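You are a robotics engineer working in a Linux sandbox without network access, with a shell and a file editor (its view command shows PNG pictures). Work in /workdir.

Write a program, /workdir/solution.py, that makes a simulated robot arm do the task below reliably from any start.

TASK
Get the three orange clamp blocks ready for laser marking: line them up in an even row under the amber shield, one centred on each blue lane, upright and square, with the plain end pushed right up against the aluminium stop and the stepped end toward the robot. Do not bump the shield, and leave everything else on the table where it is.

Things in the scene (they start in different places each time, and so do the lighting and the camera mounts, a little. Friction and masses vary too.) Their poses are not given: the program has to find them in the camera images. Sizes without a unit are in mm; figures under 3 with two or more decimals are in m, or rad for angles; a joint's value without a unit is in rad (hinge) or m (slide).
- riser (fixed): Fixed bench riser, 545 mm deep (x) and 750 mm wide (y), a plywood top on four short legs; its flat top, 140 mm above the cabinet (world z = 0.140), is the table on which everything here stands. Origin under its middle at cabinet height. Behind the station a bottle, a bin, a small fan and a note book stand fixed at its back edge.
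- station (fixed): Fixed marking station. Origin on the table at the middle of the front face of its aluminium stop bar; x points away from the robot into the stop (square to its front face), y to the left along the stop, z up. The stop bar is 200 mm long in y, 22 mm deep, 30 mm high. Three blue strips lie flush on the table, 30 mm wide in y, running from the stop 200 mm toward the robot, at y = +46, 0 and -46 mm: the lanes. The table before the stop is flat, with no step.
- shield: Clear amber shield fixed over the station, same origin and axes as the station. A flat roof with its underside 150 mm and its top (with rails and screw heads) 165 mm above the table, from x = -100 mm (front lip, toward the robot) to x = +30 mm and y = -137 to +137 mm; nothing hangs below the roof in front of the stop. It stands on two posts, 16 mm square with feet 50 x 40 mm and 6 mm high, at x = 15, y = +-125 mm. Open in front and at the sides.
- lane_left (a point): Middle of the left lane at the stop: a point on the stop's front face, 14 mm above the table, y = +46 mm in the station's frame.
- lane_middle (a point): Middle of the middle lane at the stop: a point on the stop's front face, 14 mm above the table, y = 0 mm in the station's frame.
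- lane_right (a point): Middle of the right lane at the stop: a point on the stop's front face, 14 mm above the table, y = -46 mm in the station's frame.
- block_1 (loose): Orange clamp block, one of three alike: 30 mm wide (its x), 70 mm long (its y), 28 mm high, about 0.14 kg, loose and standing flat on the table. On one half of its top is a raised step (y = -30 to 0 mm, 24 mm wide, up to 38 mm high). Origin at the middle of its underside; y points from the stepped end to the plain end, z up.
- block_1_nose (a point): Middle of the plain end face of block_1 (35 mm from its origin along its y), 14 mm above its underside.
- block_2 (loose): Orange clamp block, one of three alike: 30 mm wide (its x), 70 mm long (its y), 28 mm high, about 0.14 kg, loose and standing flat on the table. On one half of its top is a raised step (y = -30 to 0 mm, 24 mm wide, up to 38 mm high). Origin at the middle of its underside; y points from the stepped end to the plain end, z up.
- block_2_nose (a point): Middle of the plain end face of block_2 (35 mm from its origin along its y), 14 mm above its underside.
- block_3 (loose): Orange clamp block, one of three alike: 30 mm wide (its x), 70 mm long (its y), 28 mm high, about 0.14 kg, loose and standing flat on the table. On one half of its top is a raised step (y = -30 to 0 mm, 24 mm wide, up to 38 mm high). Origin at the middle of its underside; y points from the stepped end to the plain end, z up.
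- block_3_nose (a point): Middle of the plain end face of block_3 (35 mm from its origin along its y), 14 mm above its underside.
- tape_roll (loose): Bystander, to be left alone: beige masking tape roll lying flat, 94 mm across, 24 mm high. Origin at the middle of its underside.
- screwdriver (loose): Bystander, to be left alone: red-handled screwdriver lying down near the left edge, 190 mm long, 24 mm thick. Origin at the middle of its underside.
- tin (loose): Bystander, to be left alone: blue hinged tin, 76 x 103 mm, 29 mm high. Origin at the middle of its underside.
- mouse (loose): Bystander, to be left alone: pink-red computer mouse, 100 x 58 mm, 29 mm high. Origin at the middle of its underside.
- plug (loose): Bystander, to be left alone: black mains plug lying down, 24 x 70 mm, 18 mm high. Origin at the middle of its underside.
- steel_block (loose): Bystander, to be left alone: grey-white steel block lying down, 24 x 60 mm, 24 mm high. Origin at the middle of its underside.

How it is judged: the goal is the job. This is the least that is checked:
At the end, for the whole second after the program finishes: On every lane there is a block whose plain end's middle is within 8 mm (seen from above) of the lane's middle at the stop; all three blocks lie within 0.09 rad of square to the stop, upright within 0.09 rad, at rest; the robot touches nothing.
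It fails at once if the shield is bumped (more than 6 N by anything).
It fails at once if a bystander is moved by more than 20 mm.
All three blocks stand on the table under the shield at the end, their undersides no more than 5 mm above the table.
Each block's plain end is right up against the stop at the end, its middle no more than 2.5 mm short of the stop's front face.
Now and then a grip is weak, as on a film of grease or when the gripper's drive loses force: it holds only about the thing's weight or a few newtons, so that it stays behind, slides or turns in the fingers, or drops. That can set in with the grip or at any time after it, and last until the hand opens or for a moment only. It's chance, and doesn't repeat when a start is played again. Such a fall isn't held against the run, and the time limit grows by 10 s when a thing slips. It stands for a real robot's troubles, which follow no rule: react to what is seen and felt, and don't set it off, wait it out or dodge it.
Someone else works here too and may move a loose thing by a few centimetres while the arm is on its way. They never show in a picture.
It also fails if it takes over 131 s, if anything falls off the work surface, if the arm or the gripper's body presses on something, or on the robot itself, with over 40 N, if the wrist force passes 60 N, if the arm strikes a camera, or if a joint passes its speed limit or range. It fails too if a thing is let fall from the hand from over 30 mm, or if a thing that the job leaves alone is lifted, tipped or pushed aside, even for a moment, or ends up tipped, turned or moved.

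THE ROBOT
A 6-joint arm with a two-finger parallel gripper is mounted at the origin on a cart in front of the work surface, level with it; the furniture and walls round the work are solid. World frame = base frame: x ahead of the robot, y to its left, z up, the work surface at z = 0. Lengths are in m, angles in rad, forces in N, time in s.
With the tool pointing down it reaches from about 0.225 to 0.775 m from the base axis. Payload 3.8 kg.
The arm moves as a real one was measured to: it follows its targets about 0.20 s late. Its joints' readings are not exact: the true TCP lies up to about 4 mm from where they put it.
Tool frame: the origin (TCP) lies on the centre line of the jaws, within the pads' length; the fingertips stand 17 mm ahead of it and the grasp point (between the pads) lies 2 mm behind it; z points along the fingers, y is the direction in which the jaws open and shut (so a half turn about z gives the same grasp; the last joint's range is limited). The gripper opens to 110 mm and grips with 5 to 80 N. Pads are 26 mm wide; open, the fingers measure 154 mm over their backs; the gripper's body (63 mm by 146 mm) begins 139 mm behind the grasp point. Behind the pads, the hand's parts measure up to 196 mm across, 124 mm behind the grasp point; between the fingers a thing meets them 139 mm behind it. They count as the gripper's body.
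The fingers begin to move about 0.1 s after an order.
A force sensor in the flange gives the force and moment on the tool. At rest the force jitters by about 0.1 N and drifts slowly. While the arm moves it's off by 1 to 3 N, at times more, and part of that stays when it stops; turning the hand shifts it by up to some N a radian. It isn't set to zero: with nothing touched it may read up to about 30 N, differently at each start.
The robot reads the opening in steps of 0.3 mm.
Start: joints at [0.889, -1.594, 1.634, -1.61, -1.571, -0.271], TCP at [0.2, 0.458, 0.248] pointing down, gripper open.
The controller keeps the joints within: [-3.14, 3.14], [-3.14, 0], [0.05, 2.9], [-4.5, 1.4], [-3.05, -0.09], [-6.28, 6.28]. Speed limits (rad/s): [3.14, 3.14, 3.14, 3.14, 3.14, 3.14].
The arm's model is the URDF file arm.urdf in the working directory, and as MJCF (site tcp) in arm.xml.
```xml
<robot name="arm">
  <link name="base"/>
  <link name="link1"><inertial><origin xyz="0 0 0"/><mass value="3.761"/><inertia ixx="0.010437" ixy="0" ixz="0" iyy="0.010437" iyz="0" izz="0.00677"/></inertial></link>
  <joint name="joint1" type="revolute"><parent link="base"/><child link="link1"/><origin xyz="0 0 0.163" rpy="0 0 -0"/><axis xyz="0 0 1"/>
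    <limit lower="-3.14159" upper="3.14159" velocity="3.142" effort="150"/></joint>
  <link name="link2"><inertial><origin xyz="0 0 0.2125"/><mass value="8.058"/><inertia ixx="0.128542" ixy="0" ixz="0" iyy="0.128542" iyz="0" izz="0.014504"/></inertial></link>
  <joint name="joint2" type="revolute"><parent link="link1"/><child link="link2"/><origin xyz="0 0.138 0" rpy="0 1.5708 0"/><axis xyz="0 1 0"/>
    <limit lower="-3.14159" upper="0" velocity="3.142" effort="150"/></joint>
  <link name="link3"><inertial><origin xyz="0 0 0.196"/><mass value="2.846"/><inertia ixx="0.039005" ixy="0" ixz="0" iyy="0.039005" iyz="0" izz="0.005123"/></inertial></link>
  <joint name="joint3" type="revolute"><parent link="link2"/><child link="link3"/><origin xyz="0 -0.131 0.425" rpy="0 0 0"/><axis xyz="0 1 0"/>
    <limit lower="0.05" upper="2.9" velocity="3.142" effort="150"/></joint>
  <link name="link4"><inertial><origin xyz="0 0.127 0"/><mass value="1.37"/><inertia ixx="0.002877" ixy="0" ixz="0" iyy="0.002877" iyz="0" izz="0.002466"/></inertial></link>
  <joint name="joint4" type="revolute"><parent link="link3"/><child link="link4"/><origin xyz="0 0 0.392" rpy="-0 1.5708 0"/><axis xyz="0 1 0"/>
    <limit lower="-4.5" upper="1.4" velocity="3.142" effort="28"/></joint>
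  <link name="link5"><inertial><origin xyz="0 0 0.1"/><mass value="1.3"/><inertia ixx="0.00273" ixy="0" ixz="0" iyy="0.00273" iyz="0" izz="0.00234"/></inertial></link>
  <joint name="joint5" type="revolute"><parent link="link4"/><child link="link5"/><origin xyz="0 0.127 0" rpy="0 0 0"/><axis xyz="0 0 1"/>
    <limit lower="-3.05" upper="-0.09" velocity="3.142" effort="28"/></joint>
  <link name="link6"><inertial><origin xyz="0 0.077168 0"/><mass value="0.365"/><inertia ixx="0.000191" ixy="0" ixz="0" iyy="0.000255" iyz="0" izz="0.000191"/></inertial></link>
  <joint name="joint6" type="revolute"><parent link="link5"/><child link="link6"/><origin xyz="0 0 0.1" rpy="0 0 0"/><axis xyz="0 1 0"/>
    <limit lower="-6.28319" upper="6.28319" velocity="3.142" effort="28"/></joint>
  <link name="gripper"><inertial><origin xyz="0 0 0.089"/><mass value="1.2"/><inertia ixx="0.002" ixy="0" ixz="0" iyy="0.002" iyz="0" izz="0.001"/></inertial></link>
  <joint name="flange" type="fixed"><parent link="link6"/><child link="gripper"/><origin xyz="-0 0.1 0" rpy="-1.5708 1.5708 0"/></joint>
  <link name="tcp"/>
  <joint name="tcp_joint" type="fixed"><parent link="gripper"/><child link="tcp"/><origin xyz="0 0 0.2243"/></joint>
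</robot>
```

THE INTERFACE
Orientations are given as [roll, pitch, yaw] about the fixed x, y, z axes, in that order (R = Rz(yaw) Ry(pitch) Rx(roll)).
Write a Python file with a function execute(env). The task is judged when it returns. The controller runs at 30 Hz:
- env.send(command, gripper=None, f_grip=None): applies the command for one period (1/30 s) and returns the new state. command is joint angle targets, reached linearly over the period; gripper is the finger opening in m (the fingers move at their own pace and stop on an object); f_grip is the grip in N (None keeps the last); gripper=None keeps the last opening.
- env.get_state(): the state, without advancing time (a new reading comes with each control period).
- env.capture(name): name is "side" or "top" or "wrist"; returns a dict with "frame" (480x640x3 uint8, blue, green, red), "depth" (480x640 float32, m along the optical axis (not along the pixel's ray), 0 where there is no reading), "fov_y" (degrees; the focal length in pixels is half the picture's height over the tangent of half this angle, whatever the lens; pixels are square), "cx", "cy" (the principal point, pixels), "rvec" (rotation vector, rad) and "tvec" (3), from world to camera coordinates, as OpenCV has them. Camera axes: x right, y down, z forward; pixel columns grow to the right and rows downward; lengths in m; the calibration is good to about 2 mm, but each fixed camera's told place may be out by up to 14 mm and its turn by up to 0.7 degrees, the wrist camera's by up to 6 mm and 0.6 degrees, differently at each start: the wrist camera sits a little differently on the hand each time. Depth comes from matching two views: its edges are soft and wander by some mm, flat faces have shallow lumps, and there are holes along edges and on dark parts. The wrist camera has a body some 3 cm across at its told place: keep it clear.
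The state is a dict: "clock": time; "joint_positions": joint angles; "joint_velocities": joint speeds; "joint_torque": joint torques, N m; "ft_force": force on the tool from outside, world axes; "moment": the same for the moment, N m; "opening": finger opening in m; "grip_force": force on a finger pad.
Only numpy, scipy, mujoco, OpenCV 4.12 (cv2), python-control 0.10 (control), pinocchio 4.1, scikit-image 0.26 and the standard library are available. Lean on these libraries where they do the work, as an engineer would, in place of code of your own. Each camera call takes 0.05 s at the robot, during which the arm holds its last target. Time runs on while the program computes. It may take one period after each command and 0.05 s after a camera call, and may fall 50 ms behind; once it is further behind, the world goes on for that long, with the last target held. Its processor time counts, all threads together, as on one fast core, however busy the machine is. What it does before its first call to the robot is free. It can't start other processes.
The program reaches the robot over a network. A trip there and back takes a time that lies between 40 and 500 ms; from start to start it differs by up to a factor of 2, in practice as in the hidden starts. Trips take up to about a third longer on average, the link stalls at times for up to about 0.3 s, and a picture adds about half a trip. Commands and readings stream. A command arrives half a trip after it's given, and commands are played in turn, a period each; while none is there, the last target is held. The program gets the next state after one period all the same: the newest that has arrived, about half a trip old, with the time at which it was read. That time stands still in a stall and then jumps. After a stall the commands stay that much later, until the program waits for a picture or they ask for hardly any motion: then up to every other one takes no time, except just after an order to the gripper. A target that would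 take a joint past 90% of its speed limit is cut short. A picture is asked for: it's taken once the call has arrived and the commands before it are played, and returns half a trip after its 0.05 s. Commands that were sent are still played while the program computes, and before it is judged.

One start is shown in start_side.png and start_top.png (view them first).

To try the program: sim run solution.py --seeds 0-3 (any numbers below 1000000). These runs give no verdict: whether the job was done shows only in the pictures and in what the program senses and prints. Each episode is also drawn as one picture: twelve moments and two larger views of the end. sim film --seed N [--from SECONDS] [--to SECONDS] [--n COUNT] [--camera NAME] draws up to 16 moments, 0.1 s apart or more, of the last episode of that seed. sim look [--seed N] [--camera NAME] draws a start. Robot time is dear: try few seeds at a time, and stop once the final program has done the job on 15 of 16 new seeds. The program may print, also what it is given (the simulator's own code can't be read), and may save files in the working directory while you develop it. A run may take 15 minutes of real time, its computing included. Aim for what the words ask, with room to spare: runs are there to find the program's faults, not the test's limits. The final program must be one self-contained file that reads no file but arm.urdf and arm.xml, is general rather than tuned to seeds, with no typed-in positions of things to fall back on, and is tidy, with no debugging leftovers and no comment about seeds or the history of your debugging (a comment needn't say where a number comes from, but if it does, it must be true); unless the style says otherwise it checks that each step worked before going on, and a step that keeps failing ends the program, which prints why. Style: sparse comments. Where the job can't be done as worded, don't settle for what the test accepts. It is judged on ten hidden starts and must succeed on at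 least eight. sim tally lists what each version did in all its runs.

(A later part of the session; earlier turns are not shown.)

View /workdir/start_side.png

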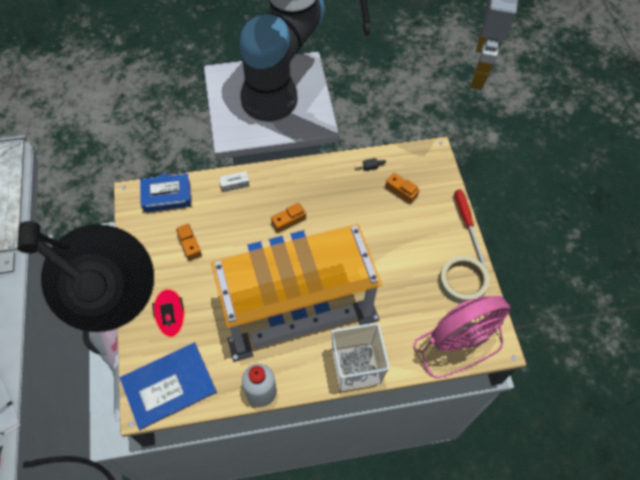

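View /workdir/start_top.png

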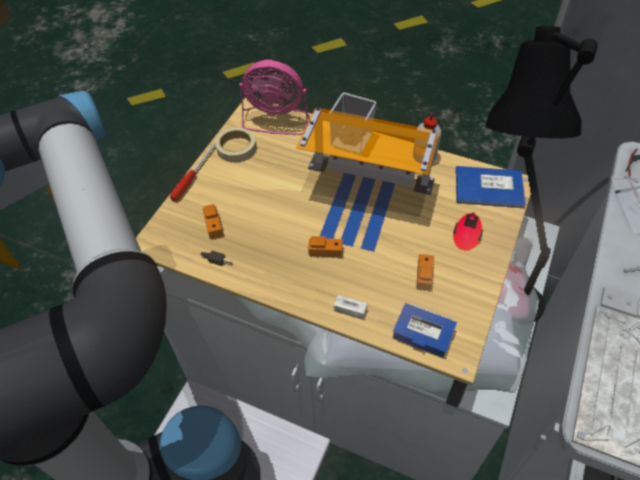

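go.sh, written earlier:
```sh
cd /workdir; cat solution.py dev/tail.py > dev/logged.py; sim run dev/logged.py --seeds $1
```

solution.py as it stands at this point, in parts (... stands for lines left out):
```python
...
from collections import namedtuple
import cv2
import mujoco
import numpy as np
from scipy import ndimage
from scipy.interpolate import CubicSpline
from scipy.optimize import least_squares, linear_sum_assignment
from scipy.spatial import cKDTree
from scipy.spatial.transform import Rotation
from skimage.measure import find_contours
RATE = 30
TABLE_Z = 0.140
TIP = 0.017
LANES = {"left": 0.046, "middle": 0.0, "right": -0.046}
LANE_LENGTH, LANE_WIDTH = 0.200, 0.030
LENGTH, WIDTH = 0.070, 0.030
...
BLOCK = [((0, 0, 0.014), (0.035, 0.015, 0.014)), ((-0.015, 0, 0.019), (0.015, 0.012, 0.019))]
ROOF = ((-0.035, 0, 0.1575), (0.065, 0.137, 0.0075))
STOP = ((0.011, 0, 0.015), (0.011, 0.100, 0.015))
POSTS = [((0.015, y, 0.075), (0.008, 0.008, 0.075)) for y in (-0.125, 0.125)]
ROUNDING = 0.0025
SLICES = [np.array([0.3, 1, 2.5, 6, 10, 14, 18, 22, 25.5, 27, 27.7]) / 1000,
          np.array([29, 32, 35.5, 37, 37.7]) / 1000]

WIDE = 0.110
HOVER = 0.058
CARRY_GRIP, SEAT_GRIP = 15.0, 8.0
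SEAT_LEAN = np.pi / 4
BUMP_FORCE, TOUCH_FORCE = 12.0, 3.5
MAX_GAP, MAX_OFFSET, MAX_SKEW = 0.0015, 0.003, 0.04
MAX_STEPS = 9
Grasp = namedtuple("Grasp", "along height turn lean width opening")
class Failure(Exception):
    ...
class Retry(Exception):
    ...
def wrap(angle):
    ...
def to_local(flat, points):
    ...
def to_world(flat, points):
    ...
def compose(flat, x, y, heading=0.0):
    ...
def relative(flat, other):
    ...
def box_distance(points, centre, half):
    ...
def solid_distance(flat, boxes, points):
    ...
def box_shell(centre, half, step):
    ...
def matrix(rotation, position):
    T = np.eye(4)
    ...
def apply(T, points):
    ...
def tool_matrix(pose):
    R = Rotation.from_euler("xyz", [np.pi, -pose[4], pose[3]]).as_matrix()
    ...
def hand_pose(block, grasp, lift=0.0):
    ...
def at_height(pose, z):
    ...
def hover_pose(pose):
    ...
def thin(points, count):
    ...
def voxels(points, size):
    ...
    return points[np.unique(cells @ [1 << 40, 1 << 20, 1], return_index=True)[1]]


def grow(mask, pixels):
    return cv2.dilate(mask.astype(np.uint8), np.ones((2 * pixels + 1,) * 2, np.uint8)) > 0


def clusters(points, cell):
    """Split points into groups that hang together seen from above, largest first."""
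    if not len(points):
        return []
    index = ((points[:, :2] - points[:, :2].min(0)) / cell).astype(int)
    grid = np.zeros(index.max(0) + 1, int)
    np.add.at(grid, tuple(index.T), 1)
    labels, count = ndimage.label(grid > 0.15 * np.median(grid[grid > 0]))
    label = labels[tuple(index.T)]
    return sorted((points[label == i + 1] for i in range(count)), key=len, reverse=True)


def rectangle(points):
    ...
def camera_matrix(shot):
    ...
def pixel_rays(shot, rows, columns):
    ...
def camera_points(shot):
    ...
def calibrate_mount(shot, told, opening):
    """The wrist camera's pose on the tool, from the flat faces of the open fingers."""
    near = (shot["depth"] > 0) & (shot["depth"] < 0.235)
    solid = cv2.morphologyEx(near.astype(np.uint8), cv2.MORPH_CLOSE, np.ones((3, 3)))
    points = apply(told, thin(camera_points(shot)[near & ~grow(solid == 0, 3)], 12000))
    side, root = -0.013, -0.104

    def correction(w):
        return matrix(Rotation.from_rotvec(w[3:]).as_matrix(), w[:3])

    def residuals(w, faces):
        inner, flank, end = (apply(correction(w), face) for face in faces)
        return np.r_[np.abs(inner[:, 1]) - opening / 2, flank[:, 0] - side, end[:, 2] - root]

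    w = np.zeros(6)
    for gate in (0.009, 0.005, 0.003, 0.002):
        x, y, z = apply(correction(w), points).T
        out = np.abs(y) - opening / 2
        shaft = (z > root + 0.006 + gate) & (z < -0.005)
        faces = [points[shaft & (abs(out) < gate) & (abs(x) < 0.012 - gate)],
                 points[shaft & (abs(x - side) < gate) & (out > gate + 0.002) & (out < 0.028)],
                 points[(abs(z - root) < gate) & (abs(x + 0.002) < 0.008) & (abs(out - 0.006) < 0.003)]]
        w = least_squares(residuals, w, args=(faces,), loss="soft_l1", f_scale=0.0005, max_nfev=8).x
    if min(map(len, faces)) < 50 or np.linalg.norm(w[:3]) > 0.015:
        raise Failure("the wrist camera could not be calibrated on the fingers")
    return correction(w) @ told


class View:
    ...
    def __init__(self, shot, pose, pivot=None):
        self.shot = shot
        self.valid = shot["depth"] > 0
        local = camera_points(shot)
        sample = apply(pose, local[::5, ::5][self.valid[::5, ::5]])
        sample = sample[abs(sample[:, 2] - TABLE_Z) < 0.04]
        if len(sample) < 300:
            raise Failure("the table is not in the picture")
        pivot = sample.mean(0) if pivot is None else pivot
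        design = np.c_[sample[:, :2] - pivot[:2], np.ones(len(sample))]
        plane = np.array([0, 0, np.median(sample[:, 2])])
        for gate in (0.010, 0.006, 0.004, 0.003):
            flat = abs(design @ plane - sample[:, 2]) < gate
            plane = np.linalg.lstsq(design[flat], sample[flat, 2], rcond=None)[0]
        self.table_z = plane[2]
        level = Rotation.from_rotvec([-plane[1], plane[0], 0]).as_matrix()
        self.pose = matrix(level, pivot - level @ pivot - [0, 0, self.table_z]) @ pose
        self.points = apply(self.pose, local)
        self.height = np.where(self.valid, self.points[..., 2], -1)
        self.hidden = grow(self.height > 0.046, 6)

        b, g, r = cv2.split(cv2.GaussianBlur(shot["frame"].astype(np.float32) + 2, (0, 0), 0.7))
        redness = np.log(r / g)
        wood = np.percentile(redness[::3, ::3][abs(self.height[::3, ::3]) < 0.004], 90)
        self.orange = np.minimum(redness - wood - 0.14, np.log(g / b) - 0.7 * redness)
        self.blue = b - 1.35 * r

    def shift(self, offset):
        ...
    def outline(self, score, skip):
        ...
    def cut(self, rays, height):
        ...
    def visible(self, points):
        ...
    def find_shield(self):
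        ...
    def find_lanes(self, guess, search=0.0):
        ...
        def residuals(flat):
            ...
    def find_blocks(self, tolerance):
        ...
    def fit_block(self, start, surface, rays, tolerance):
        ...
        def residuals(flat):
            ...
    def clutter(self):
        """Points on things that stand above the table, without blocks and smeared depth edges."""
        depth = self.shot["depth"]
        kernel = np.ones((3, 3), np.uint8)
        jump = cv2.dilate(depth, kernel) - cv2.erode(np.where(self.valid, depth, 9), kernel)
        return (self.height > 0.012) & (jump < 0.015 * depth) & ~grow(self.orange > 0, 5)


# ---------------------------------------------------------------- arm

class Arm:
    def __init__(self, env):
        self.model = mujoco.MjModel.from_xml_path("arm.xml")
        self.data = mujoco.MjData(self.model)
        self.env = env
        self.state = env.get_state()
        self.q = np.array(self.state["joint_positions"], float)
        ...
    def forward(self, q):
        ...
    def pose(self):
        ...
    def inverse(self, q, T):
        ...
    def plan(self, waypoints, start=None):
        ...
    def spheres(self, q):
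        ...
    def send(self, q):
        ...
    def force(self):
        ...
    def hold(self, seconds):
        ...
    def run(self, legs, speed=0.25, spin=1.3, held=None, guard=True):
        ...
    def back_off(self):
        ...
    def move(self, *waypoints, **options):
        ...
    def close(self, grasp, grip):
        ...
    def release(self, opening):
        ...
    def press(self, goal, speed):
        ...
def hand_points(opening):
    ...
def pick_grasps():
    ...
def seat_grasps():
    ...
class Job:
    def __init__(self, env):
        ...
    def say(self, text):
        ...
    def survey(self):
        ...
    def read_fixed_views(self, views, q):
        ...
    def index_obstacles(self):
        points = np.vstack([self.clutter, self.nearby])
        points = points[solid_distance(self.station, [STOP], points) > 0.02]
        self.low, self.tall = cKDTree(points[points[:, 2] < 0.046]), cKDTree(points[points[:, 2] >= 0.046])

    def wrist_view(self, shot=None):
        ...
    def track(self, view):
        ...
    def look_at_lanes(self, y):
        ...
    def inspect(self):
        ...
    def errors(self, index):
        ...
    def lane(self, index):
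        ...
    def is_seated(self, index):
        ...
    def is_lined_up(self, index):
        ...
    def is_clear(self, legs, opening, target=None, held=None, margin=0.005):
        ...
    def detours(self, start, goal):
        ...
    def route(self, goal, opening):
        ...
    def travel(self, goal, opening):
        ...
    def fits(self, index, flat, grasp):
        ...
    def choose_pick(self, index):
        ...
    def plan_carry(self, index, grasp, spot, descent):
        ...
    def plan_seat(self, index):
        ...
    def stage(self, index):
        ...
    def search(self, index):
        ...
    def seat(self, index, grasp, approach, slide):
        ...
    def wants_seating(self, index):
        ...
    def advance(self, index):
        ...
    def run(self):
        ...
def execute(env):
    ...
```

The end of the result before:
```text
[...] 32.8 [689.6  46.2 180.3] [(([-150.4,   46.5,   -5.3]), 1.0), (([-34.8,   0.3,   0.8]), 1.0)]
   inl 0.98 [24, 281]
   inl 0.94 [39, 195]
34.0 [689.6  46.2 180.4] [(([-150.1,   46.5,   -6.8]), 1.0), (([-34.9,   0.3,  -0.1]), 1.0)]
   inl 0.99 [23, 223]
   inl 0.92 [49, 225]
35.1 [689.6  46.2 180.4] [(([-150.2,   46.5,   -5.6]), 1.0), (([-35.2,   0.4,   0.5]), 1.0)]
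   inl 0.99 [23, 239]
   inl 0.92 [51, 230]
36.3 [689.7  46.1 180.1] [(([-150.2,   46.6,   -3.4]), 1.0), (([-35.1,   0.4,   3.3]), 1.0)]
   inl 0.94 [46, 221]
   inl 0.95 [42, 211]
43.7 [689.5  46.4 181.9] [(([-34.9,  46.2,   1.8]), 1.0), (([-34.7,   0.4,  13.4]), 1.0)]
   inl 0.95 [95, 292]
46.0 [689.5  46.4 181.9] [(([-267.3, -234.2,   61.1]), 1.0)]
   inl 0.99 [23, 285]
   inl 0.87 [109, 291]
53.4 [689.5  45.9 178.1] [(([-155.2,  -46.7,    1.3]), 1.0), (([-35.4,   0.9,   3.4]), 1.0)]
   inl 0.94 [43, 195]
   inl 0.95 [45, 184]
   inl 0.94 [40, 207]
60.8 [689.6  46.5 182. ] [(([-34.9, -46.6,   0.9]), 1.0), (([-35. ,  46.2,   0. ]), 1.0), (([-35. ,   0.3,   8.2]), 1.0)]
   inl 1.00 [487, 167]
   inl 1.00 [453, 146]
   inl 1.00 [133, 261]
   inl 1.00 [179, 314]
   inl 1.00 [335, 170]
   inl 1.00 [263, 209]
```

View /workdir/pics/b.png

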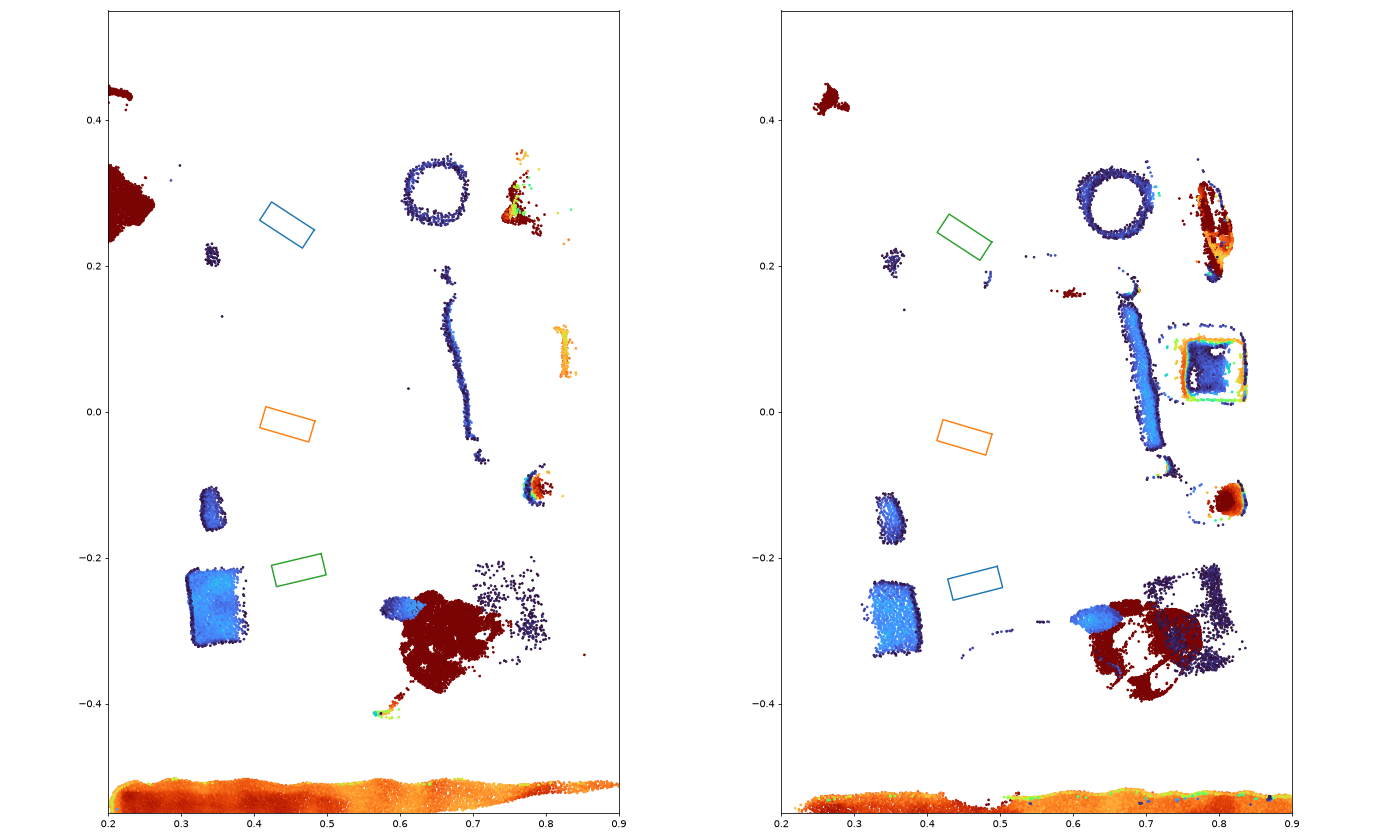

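```bash
cd /workdir; cat > dev/ed.py <<'E'
s=open("solution.py").read()
def rep(a,b):
    global s
    assert s.count(a)==1,(a,s.count(a));s=s.replace(a,b)
def between(a,b,new):
    global s
    i=s.index(a);j=s.index(b,i);s=s[:i]+new+s[j:]
def save(): open("solution.py","w").write(s)
E
python - <<'E'
exec(open("dev/ed.py").read())
between('''        depth = self.shot["depth"]
        kernel''','''

# ---------------------------------------------------------------- arm''','''        depth = self.shot["depth"]
        kernel = np.ones((3, 3), np.uint8)
        jump = cv2.dilate(depth, kernel) - cv2.erode(np.where(self.valid, depth, 9), kernel)
        tall = (self.height > TALL) & (jump < 0.015 * depth)
        blocks = grow(shrink(self.orange > 0, 2), 8)
        low = (self.height > 0.004 + 0.007 * depth) & ~self.hidden & ~blocks
        return tall | low & grow(shrink(low | ~self.valid, 1) & low, 1)
''')
rep('''def clusters(''','''def shrink(mask, pixels):
    return ~grow(~mask, pixels)


def clusters(''')
rep("near & ~grow(solid == 0, 3)","near & shrink(solid > 0, 3)")
rep("self.height > 0.046, 6","self.height > TALL, 6")
rep("points[:, 2] < 0.046]), cKDTree(points[points[:, 2] >= 0.046","points[:, 2] < TALL]), cKDTree(points[points[:, 2] >= TALL")
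rep("WIDE = 0.110","TALL = 0.046\nWIDE = 0.110")
save()
E
python dev/off2.py 17725 >/dev/null; sh dev/go.sh 2-5
```

View /workdir/pics/b.png

```text
seed 2: ran (67.04 s, 1.18 s of it while the program computed)
  peaks (forces smoothed over 0.04 s; joint_speed as a share of its limit): {'wrist_N': 18.74, 'joint_speed': 0.65}; upsets: ['block_1 was moved 19 mm at 3.1 s']
  printed:
       4.2 s  track {np.int64(1): ([-225.0, -8.7, -2625.7], 1.0)} z 138.7 st [ 681.5   -9.1 -161.4]
       7.4 s  track {np.int64(1): ([-221.7, -7.9, -2622.7], 1.0)} z 138.9 st [ 681.5   -9.1 -161.4]
       7.4 s  carry legs 3 z 0.018
      16.2 s  track {np.int64(1): ([-152.7, 0.2, -3.1], 1.0)} z 139.3 st [ 683.4   -9.6 -161.9]
      24.6 s  track {np.int64(1): ([-34.1, -0.3, -16.4], 1.0)} z 139.4 st [ 683.3   -9.6 -162. ]
      28.3 s  track {np.int64(0): ([-165.9, -258.3, -2032.3], 1.0)} z 139.0 st [ 683.3   -9.6 -162. ]
      28.3 s  carry legs 4 z 0.018
      37.5 s  track {np.int64(0): ([-150.4, -46.2, 1.3], 1.0), np.int64(1): ([-34.5, -0.0, -3.1], 1.0)} z 139.4 st [ 683.3   -9.1 -160.8]
      46.1 s  track {np.int64(0): ([-34.7, -45.9, -3.4], 1.0), np.int64(1): ([-34.2, -0.1, -8.2], 1.0)} z 139.4 st [ 683.2   -9.5 -161.7]
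      48.5 s  track {np.int64(2): ([-248.4, 228.1, 1002.0], 1.0)} z 139.1 st [ 683.2   -9.5 -161.7]
      56.3 s  track {np.int64(2): ([-150.3, 46.3, -3.4], 1.0), np.int64(1): ([-34.7, -0.2, 1.0], 1.0)} z 139.4 st [ 683.2   -9.8 -161.8]
      64.7 s  track {np.int64(0): ([-34.8, -45.8, -5.1], 1.0), np.int64(2): ([-34.4, 46.4, 10.5], 1.0), np.int64(1): ([-34.3, 0.2, 1.0], 1.0)} z 139.4 st [ 683.2   -9.6 -161.9]
      64.7 s  left lane done: gap -0.6 mm, offset 0.7 mm, skew 0.010 rad
      64.7 s  middle lane done: gap -0.7 mm, offset 0.2 mm, skew 0.001 rad
      64.7 s  right lane done: gap -0.2 mm, offset -0.0 mm, skew -0.005 rad
    tag 18775
seed 3: ran (62.54 s, 1.12 s of it while the program computed)
  peaks (forces smoothed over 0.04 s; joint_speed as a share of its limit): {'wrist_N': 17.43, 'joint_speed': 0.65}; upsets: ['block_1 was moved 25 mm at 3.2 s']
  printed:
       4.1 s  track {np.int64(1): ([-215.4, -2.4, 71.9], 1.0), np.int64(0): ([-220.6, -199.5, -2164.5], 0.62)} z 140.1 st [676.6 -14.3  35.5]
       5.7 s  track {np.int64(1): ([-215.0, -2.5, 71.1], 1.0)} z 140.1 st [676.6 -14.3  35.5]
      12.2 s  track {np.int64(1): ([-151.3, 0.5, 0.4], 1.0)} z 140.1 st [678.2 -14.3  36.1]
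      20.0 s  track {np.int64(1): ([-35.1, 0.4, -1.1], 1.0)} z 140.2 st [678.2 -14.3  36.1]
      22.7 s  track {np.int64(0): ([-220.5, -198.2, -2169.5], 1.0)} z 140.2 st [678.2 -14.3  36.1]
      22.7 s  carry legs 3 z 0.018
      30.6 s  track {np.int64(0): ([-150.3, -45.5, -2.5], 1.0), np.int64(1): ([-35.2, 0.6, 0.1], 1.0)} z 140.1 st [678.1 -14.4  37. ]
      38.6 s  track {np.int64(0): ([-35.0, -45.5, -0.9], 1.0), np.int64(1): ([-35.0, 0.4, -1.4], 1.0)} z 140.2 st [678.3 -14.4  35.8]
      43.4 s  track {np.int64(2): ([-229.4, 264.0, 2836.4], 1.0)} z 140.1 st [678.3 -14.4  35.8]
      43.4 s  carry legs 3 z 0.018
      51.9 s  track {np.int64(2): ([-151.0, 46.1, -4.4], 1.0), np.int64(1): ([-35.2, 0.1, 3.9], 1.0)} z 140.2 st [678.4 -14.   36.5]
      58.1 s  the stop was not felt
      60.6 s  track {np.int64(2): ([-34.9, 46.9, 2.6], 1.0), np.int64(0): ([-35.2, -45.4, 2.0], 1.0), np.int64(1): ([-35.3, 0.5, -0.1], 1.0)} z 140.2 st [678.4 -14.3  35.9]
      60.6 s  left lane done: gap -0.1 mm, offset 1.0 mm, skew 0.003 rad
      60.6 s  middle lane done: gap 0.3 mm, offset 0.5 mm, skew -0.000 rad
      60.6 s  right lane done: gap 0.2 mm, offset 0.6 mm, skew 0.002 rad
    tag 20367
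seed 4: ran (16.06 s, 2.21 s of it while the program computed)
  peaks (forces smoothed over 0.04 s; joint_speed as a share of its limit): {'wrist_N': 0.71, 'joint_speed': 0.64}
  printed:
       3.9 s  track {np.int64(1): ([-228.4, -30.0, -656.1], 1.0), np.int64(2): ([-259.7, 194.8, -1920.7], 0.73)} z 139.8 st [ 698.4    9.6 -164. ]
       5.8 s  track {np.int64(1): ([-227.6, -29.2, -655.6], 1.0)} z 139.8 st [ 698.4    9.6 -164. ]
       5.8 s  middle lane: there is no clear way to carry the block
       6.8 s  track {np.int64(1): ([-227.6, -29.2, -655.1], 1.0)} z 139.8 st [ 698.4    9.6 -164. ]
       6.8 s  middle lane: there is no clear way to carry the block
       7.9 s  track {np.int64(1): ([-227.7, -29.1, -655.0], 1.0)} z 139.8 st [ 698.4    9.6 -164. ]
       7.9 s  middle lane: there is no clear way to carry the block
       8.9 s  track {np.int64(1): ([-227.7, -29.2, -654.2], 1.0)} z 139.8 st [ 698.4    9.6 -164. ]
       8.9 s  middle lane: there is no clear way to carry the block
       9.9 s  track {np.int64(1): ([-227.5, -29.3, -658.8], 1.0)} z 139.8 st [ 698.4    9.6 -164. ]
       9.9 s  middle lane: there is no clear way to carry the block
      10.9 s  track {np.int64(1): ([-227.5, -29.3, -654.5], 1.0)} z 139.8 st [ 698.4    9.6 -164. ]
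      10.9 s  middle lane: there is no clear way to carry the block
      12.0 s  track {np.int64(1): ([-227.7, -29.2, -655.8], 1.0)} z 139.8 st [ 698.4    9.6 -164. ]
      12.0 s  middle lane: there is no clear way to carry the block
      13.0 s  track {np.int64(1): ([-227.7, -29.1, -655.4], 1.0)} z 139.8 st [ 698.4    9.6 -164. ]
      13.0 s  middle lane: there is no clear way to carry the block
      14.1 s  track {np.int64(1): ([-227.9, -29.0, -654.0], 1.0)} z 139.8 st [ 698.4    9.6 -164. ]
      14.1 s  middle lane: there is no clear way to carry the block
      14.1 s  stopped: the block for the middle lane is not in place after 9 steps
    tag 19264
seed 5: ran (78.95 s, 2.4 s of it while the program computed)
  peaks (forces smoothed over 0.04 s; joint_speed as a share of its limit): {'wrist_N': 3.4, 'joint_speed': 0.65}
  printed:
       4.1 s  track {np.int64(2): ([-264.2, 3.7, -2767.8], 1.0), np.int64(1): ([-277.9, 182.5, -1583.8], 0.78)} z 141.0 st [694.9  34.6 -82.7]
       7.2 s  track {np.int64(2): ([-261.9, 3.9, -2774.8], 1.0), np.int64(1): ([-277.9, 182.5, -1583.8], 0.49)} z 140.5 st [694.9  34.6 -82.7]
      15.1 s  track {np.int64(2): ([-152.6, 0.6, 5.0], 1.0)} z 141.1 st [696.5  34.3 -82.7]
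      17.1 s  track {np.int64(2): ([-153.1, 0.7, -12.5], 1.0)} z 141.1 st [696.5  34.3 -82.7]
      23.1 s  track {np.int64(2): ([-152.2, 0.3, -9.7], 1.0)} z 141.2 st [696.5  34.3 -82.6]
      25.1 s  track {np.int64(2): ([-151.8, 0.5, -21.3], 1.0)} z 141.1 st [696.5  34.3 -82.6]
      30.9 s  track {np.int64(2): ([-152.2, 0.6, 19.6], 1.0)} z 141.1 st [696.4  34.3 -82.7]
      32.9 s  track {np.int64(2): ([-152.2, 0.5, -3.7], 1.0)} z 141.1 st [696.4  34.3 -82.7]
      38.9 s  track {np.int64(2): ([-152.0, 0.3, 8.4], 1.0)} z 141.2 st [696.4  34.3 -82.6]
      40.9 s  track {np.int64(2): ([-152.0, 0.5, 0.7], 1.0)} z 141.1 st [696.4  34.3 -82.6]
      46.9 s  track {np.int64(2): ([-152.2, 0.4, 6.6], 1.0)} z 141.2 st [696.4  34.3 -82.6]
      48.9 s  track {np.int64(2): ([-152.2, 0.6, -6.3], 1.0)} z 141.1 st [696.4  34.3 -82.6]
      54.8 s  track {np.int64(2): ([-152.3, 0.5, 14.9], 1.0)} z 141.1 st [696.5  34.2 -82.9]
      56.9 s  track {np.int64(2): ([-152.5, 0.5, -5.4], 1.0)} z 141.1 st [696.5  34.2 -82.9]
      62.9 s  track {np.int64(2): ([-152.0, 0.4, 11.6], 1.0)} z 141.1 st [696.4  34.2 -83. ]
      64.9 s  track {np.int64(2): ([-151.9, 0.5, 4.9], 1.0)} z 141.1 st [696.4  34.2 -83. ]
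      70.8 s  track {np.int64(2): ([-152.0, 0.5, 7.0], 1.0)} z 141.1 st [696.4  34.3 -82.7]
      72.8 s  track {np.int64(2): ([-152.2, 0.5, -12.6], 1.0)} z 141.1 st [696.4  34.3 -82.7]
      77.4 s  stopped: the block for the middle lane is not in place after 9 steps
    tag 19067
seed 2 drawn, picture: /workdir/pics/film_8_2.png
seed 3 drawn, picture: /workdir/pics/film_8_3.png
seed 4 drawn, picture: /workdir/pics/film_8_4.png
seed 5 drawn, picture: /workdir/pics/film_8_5.png
4 run
```

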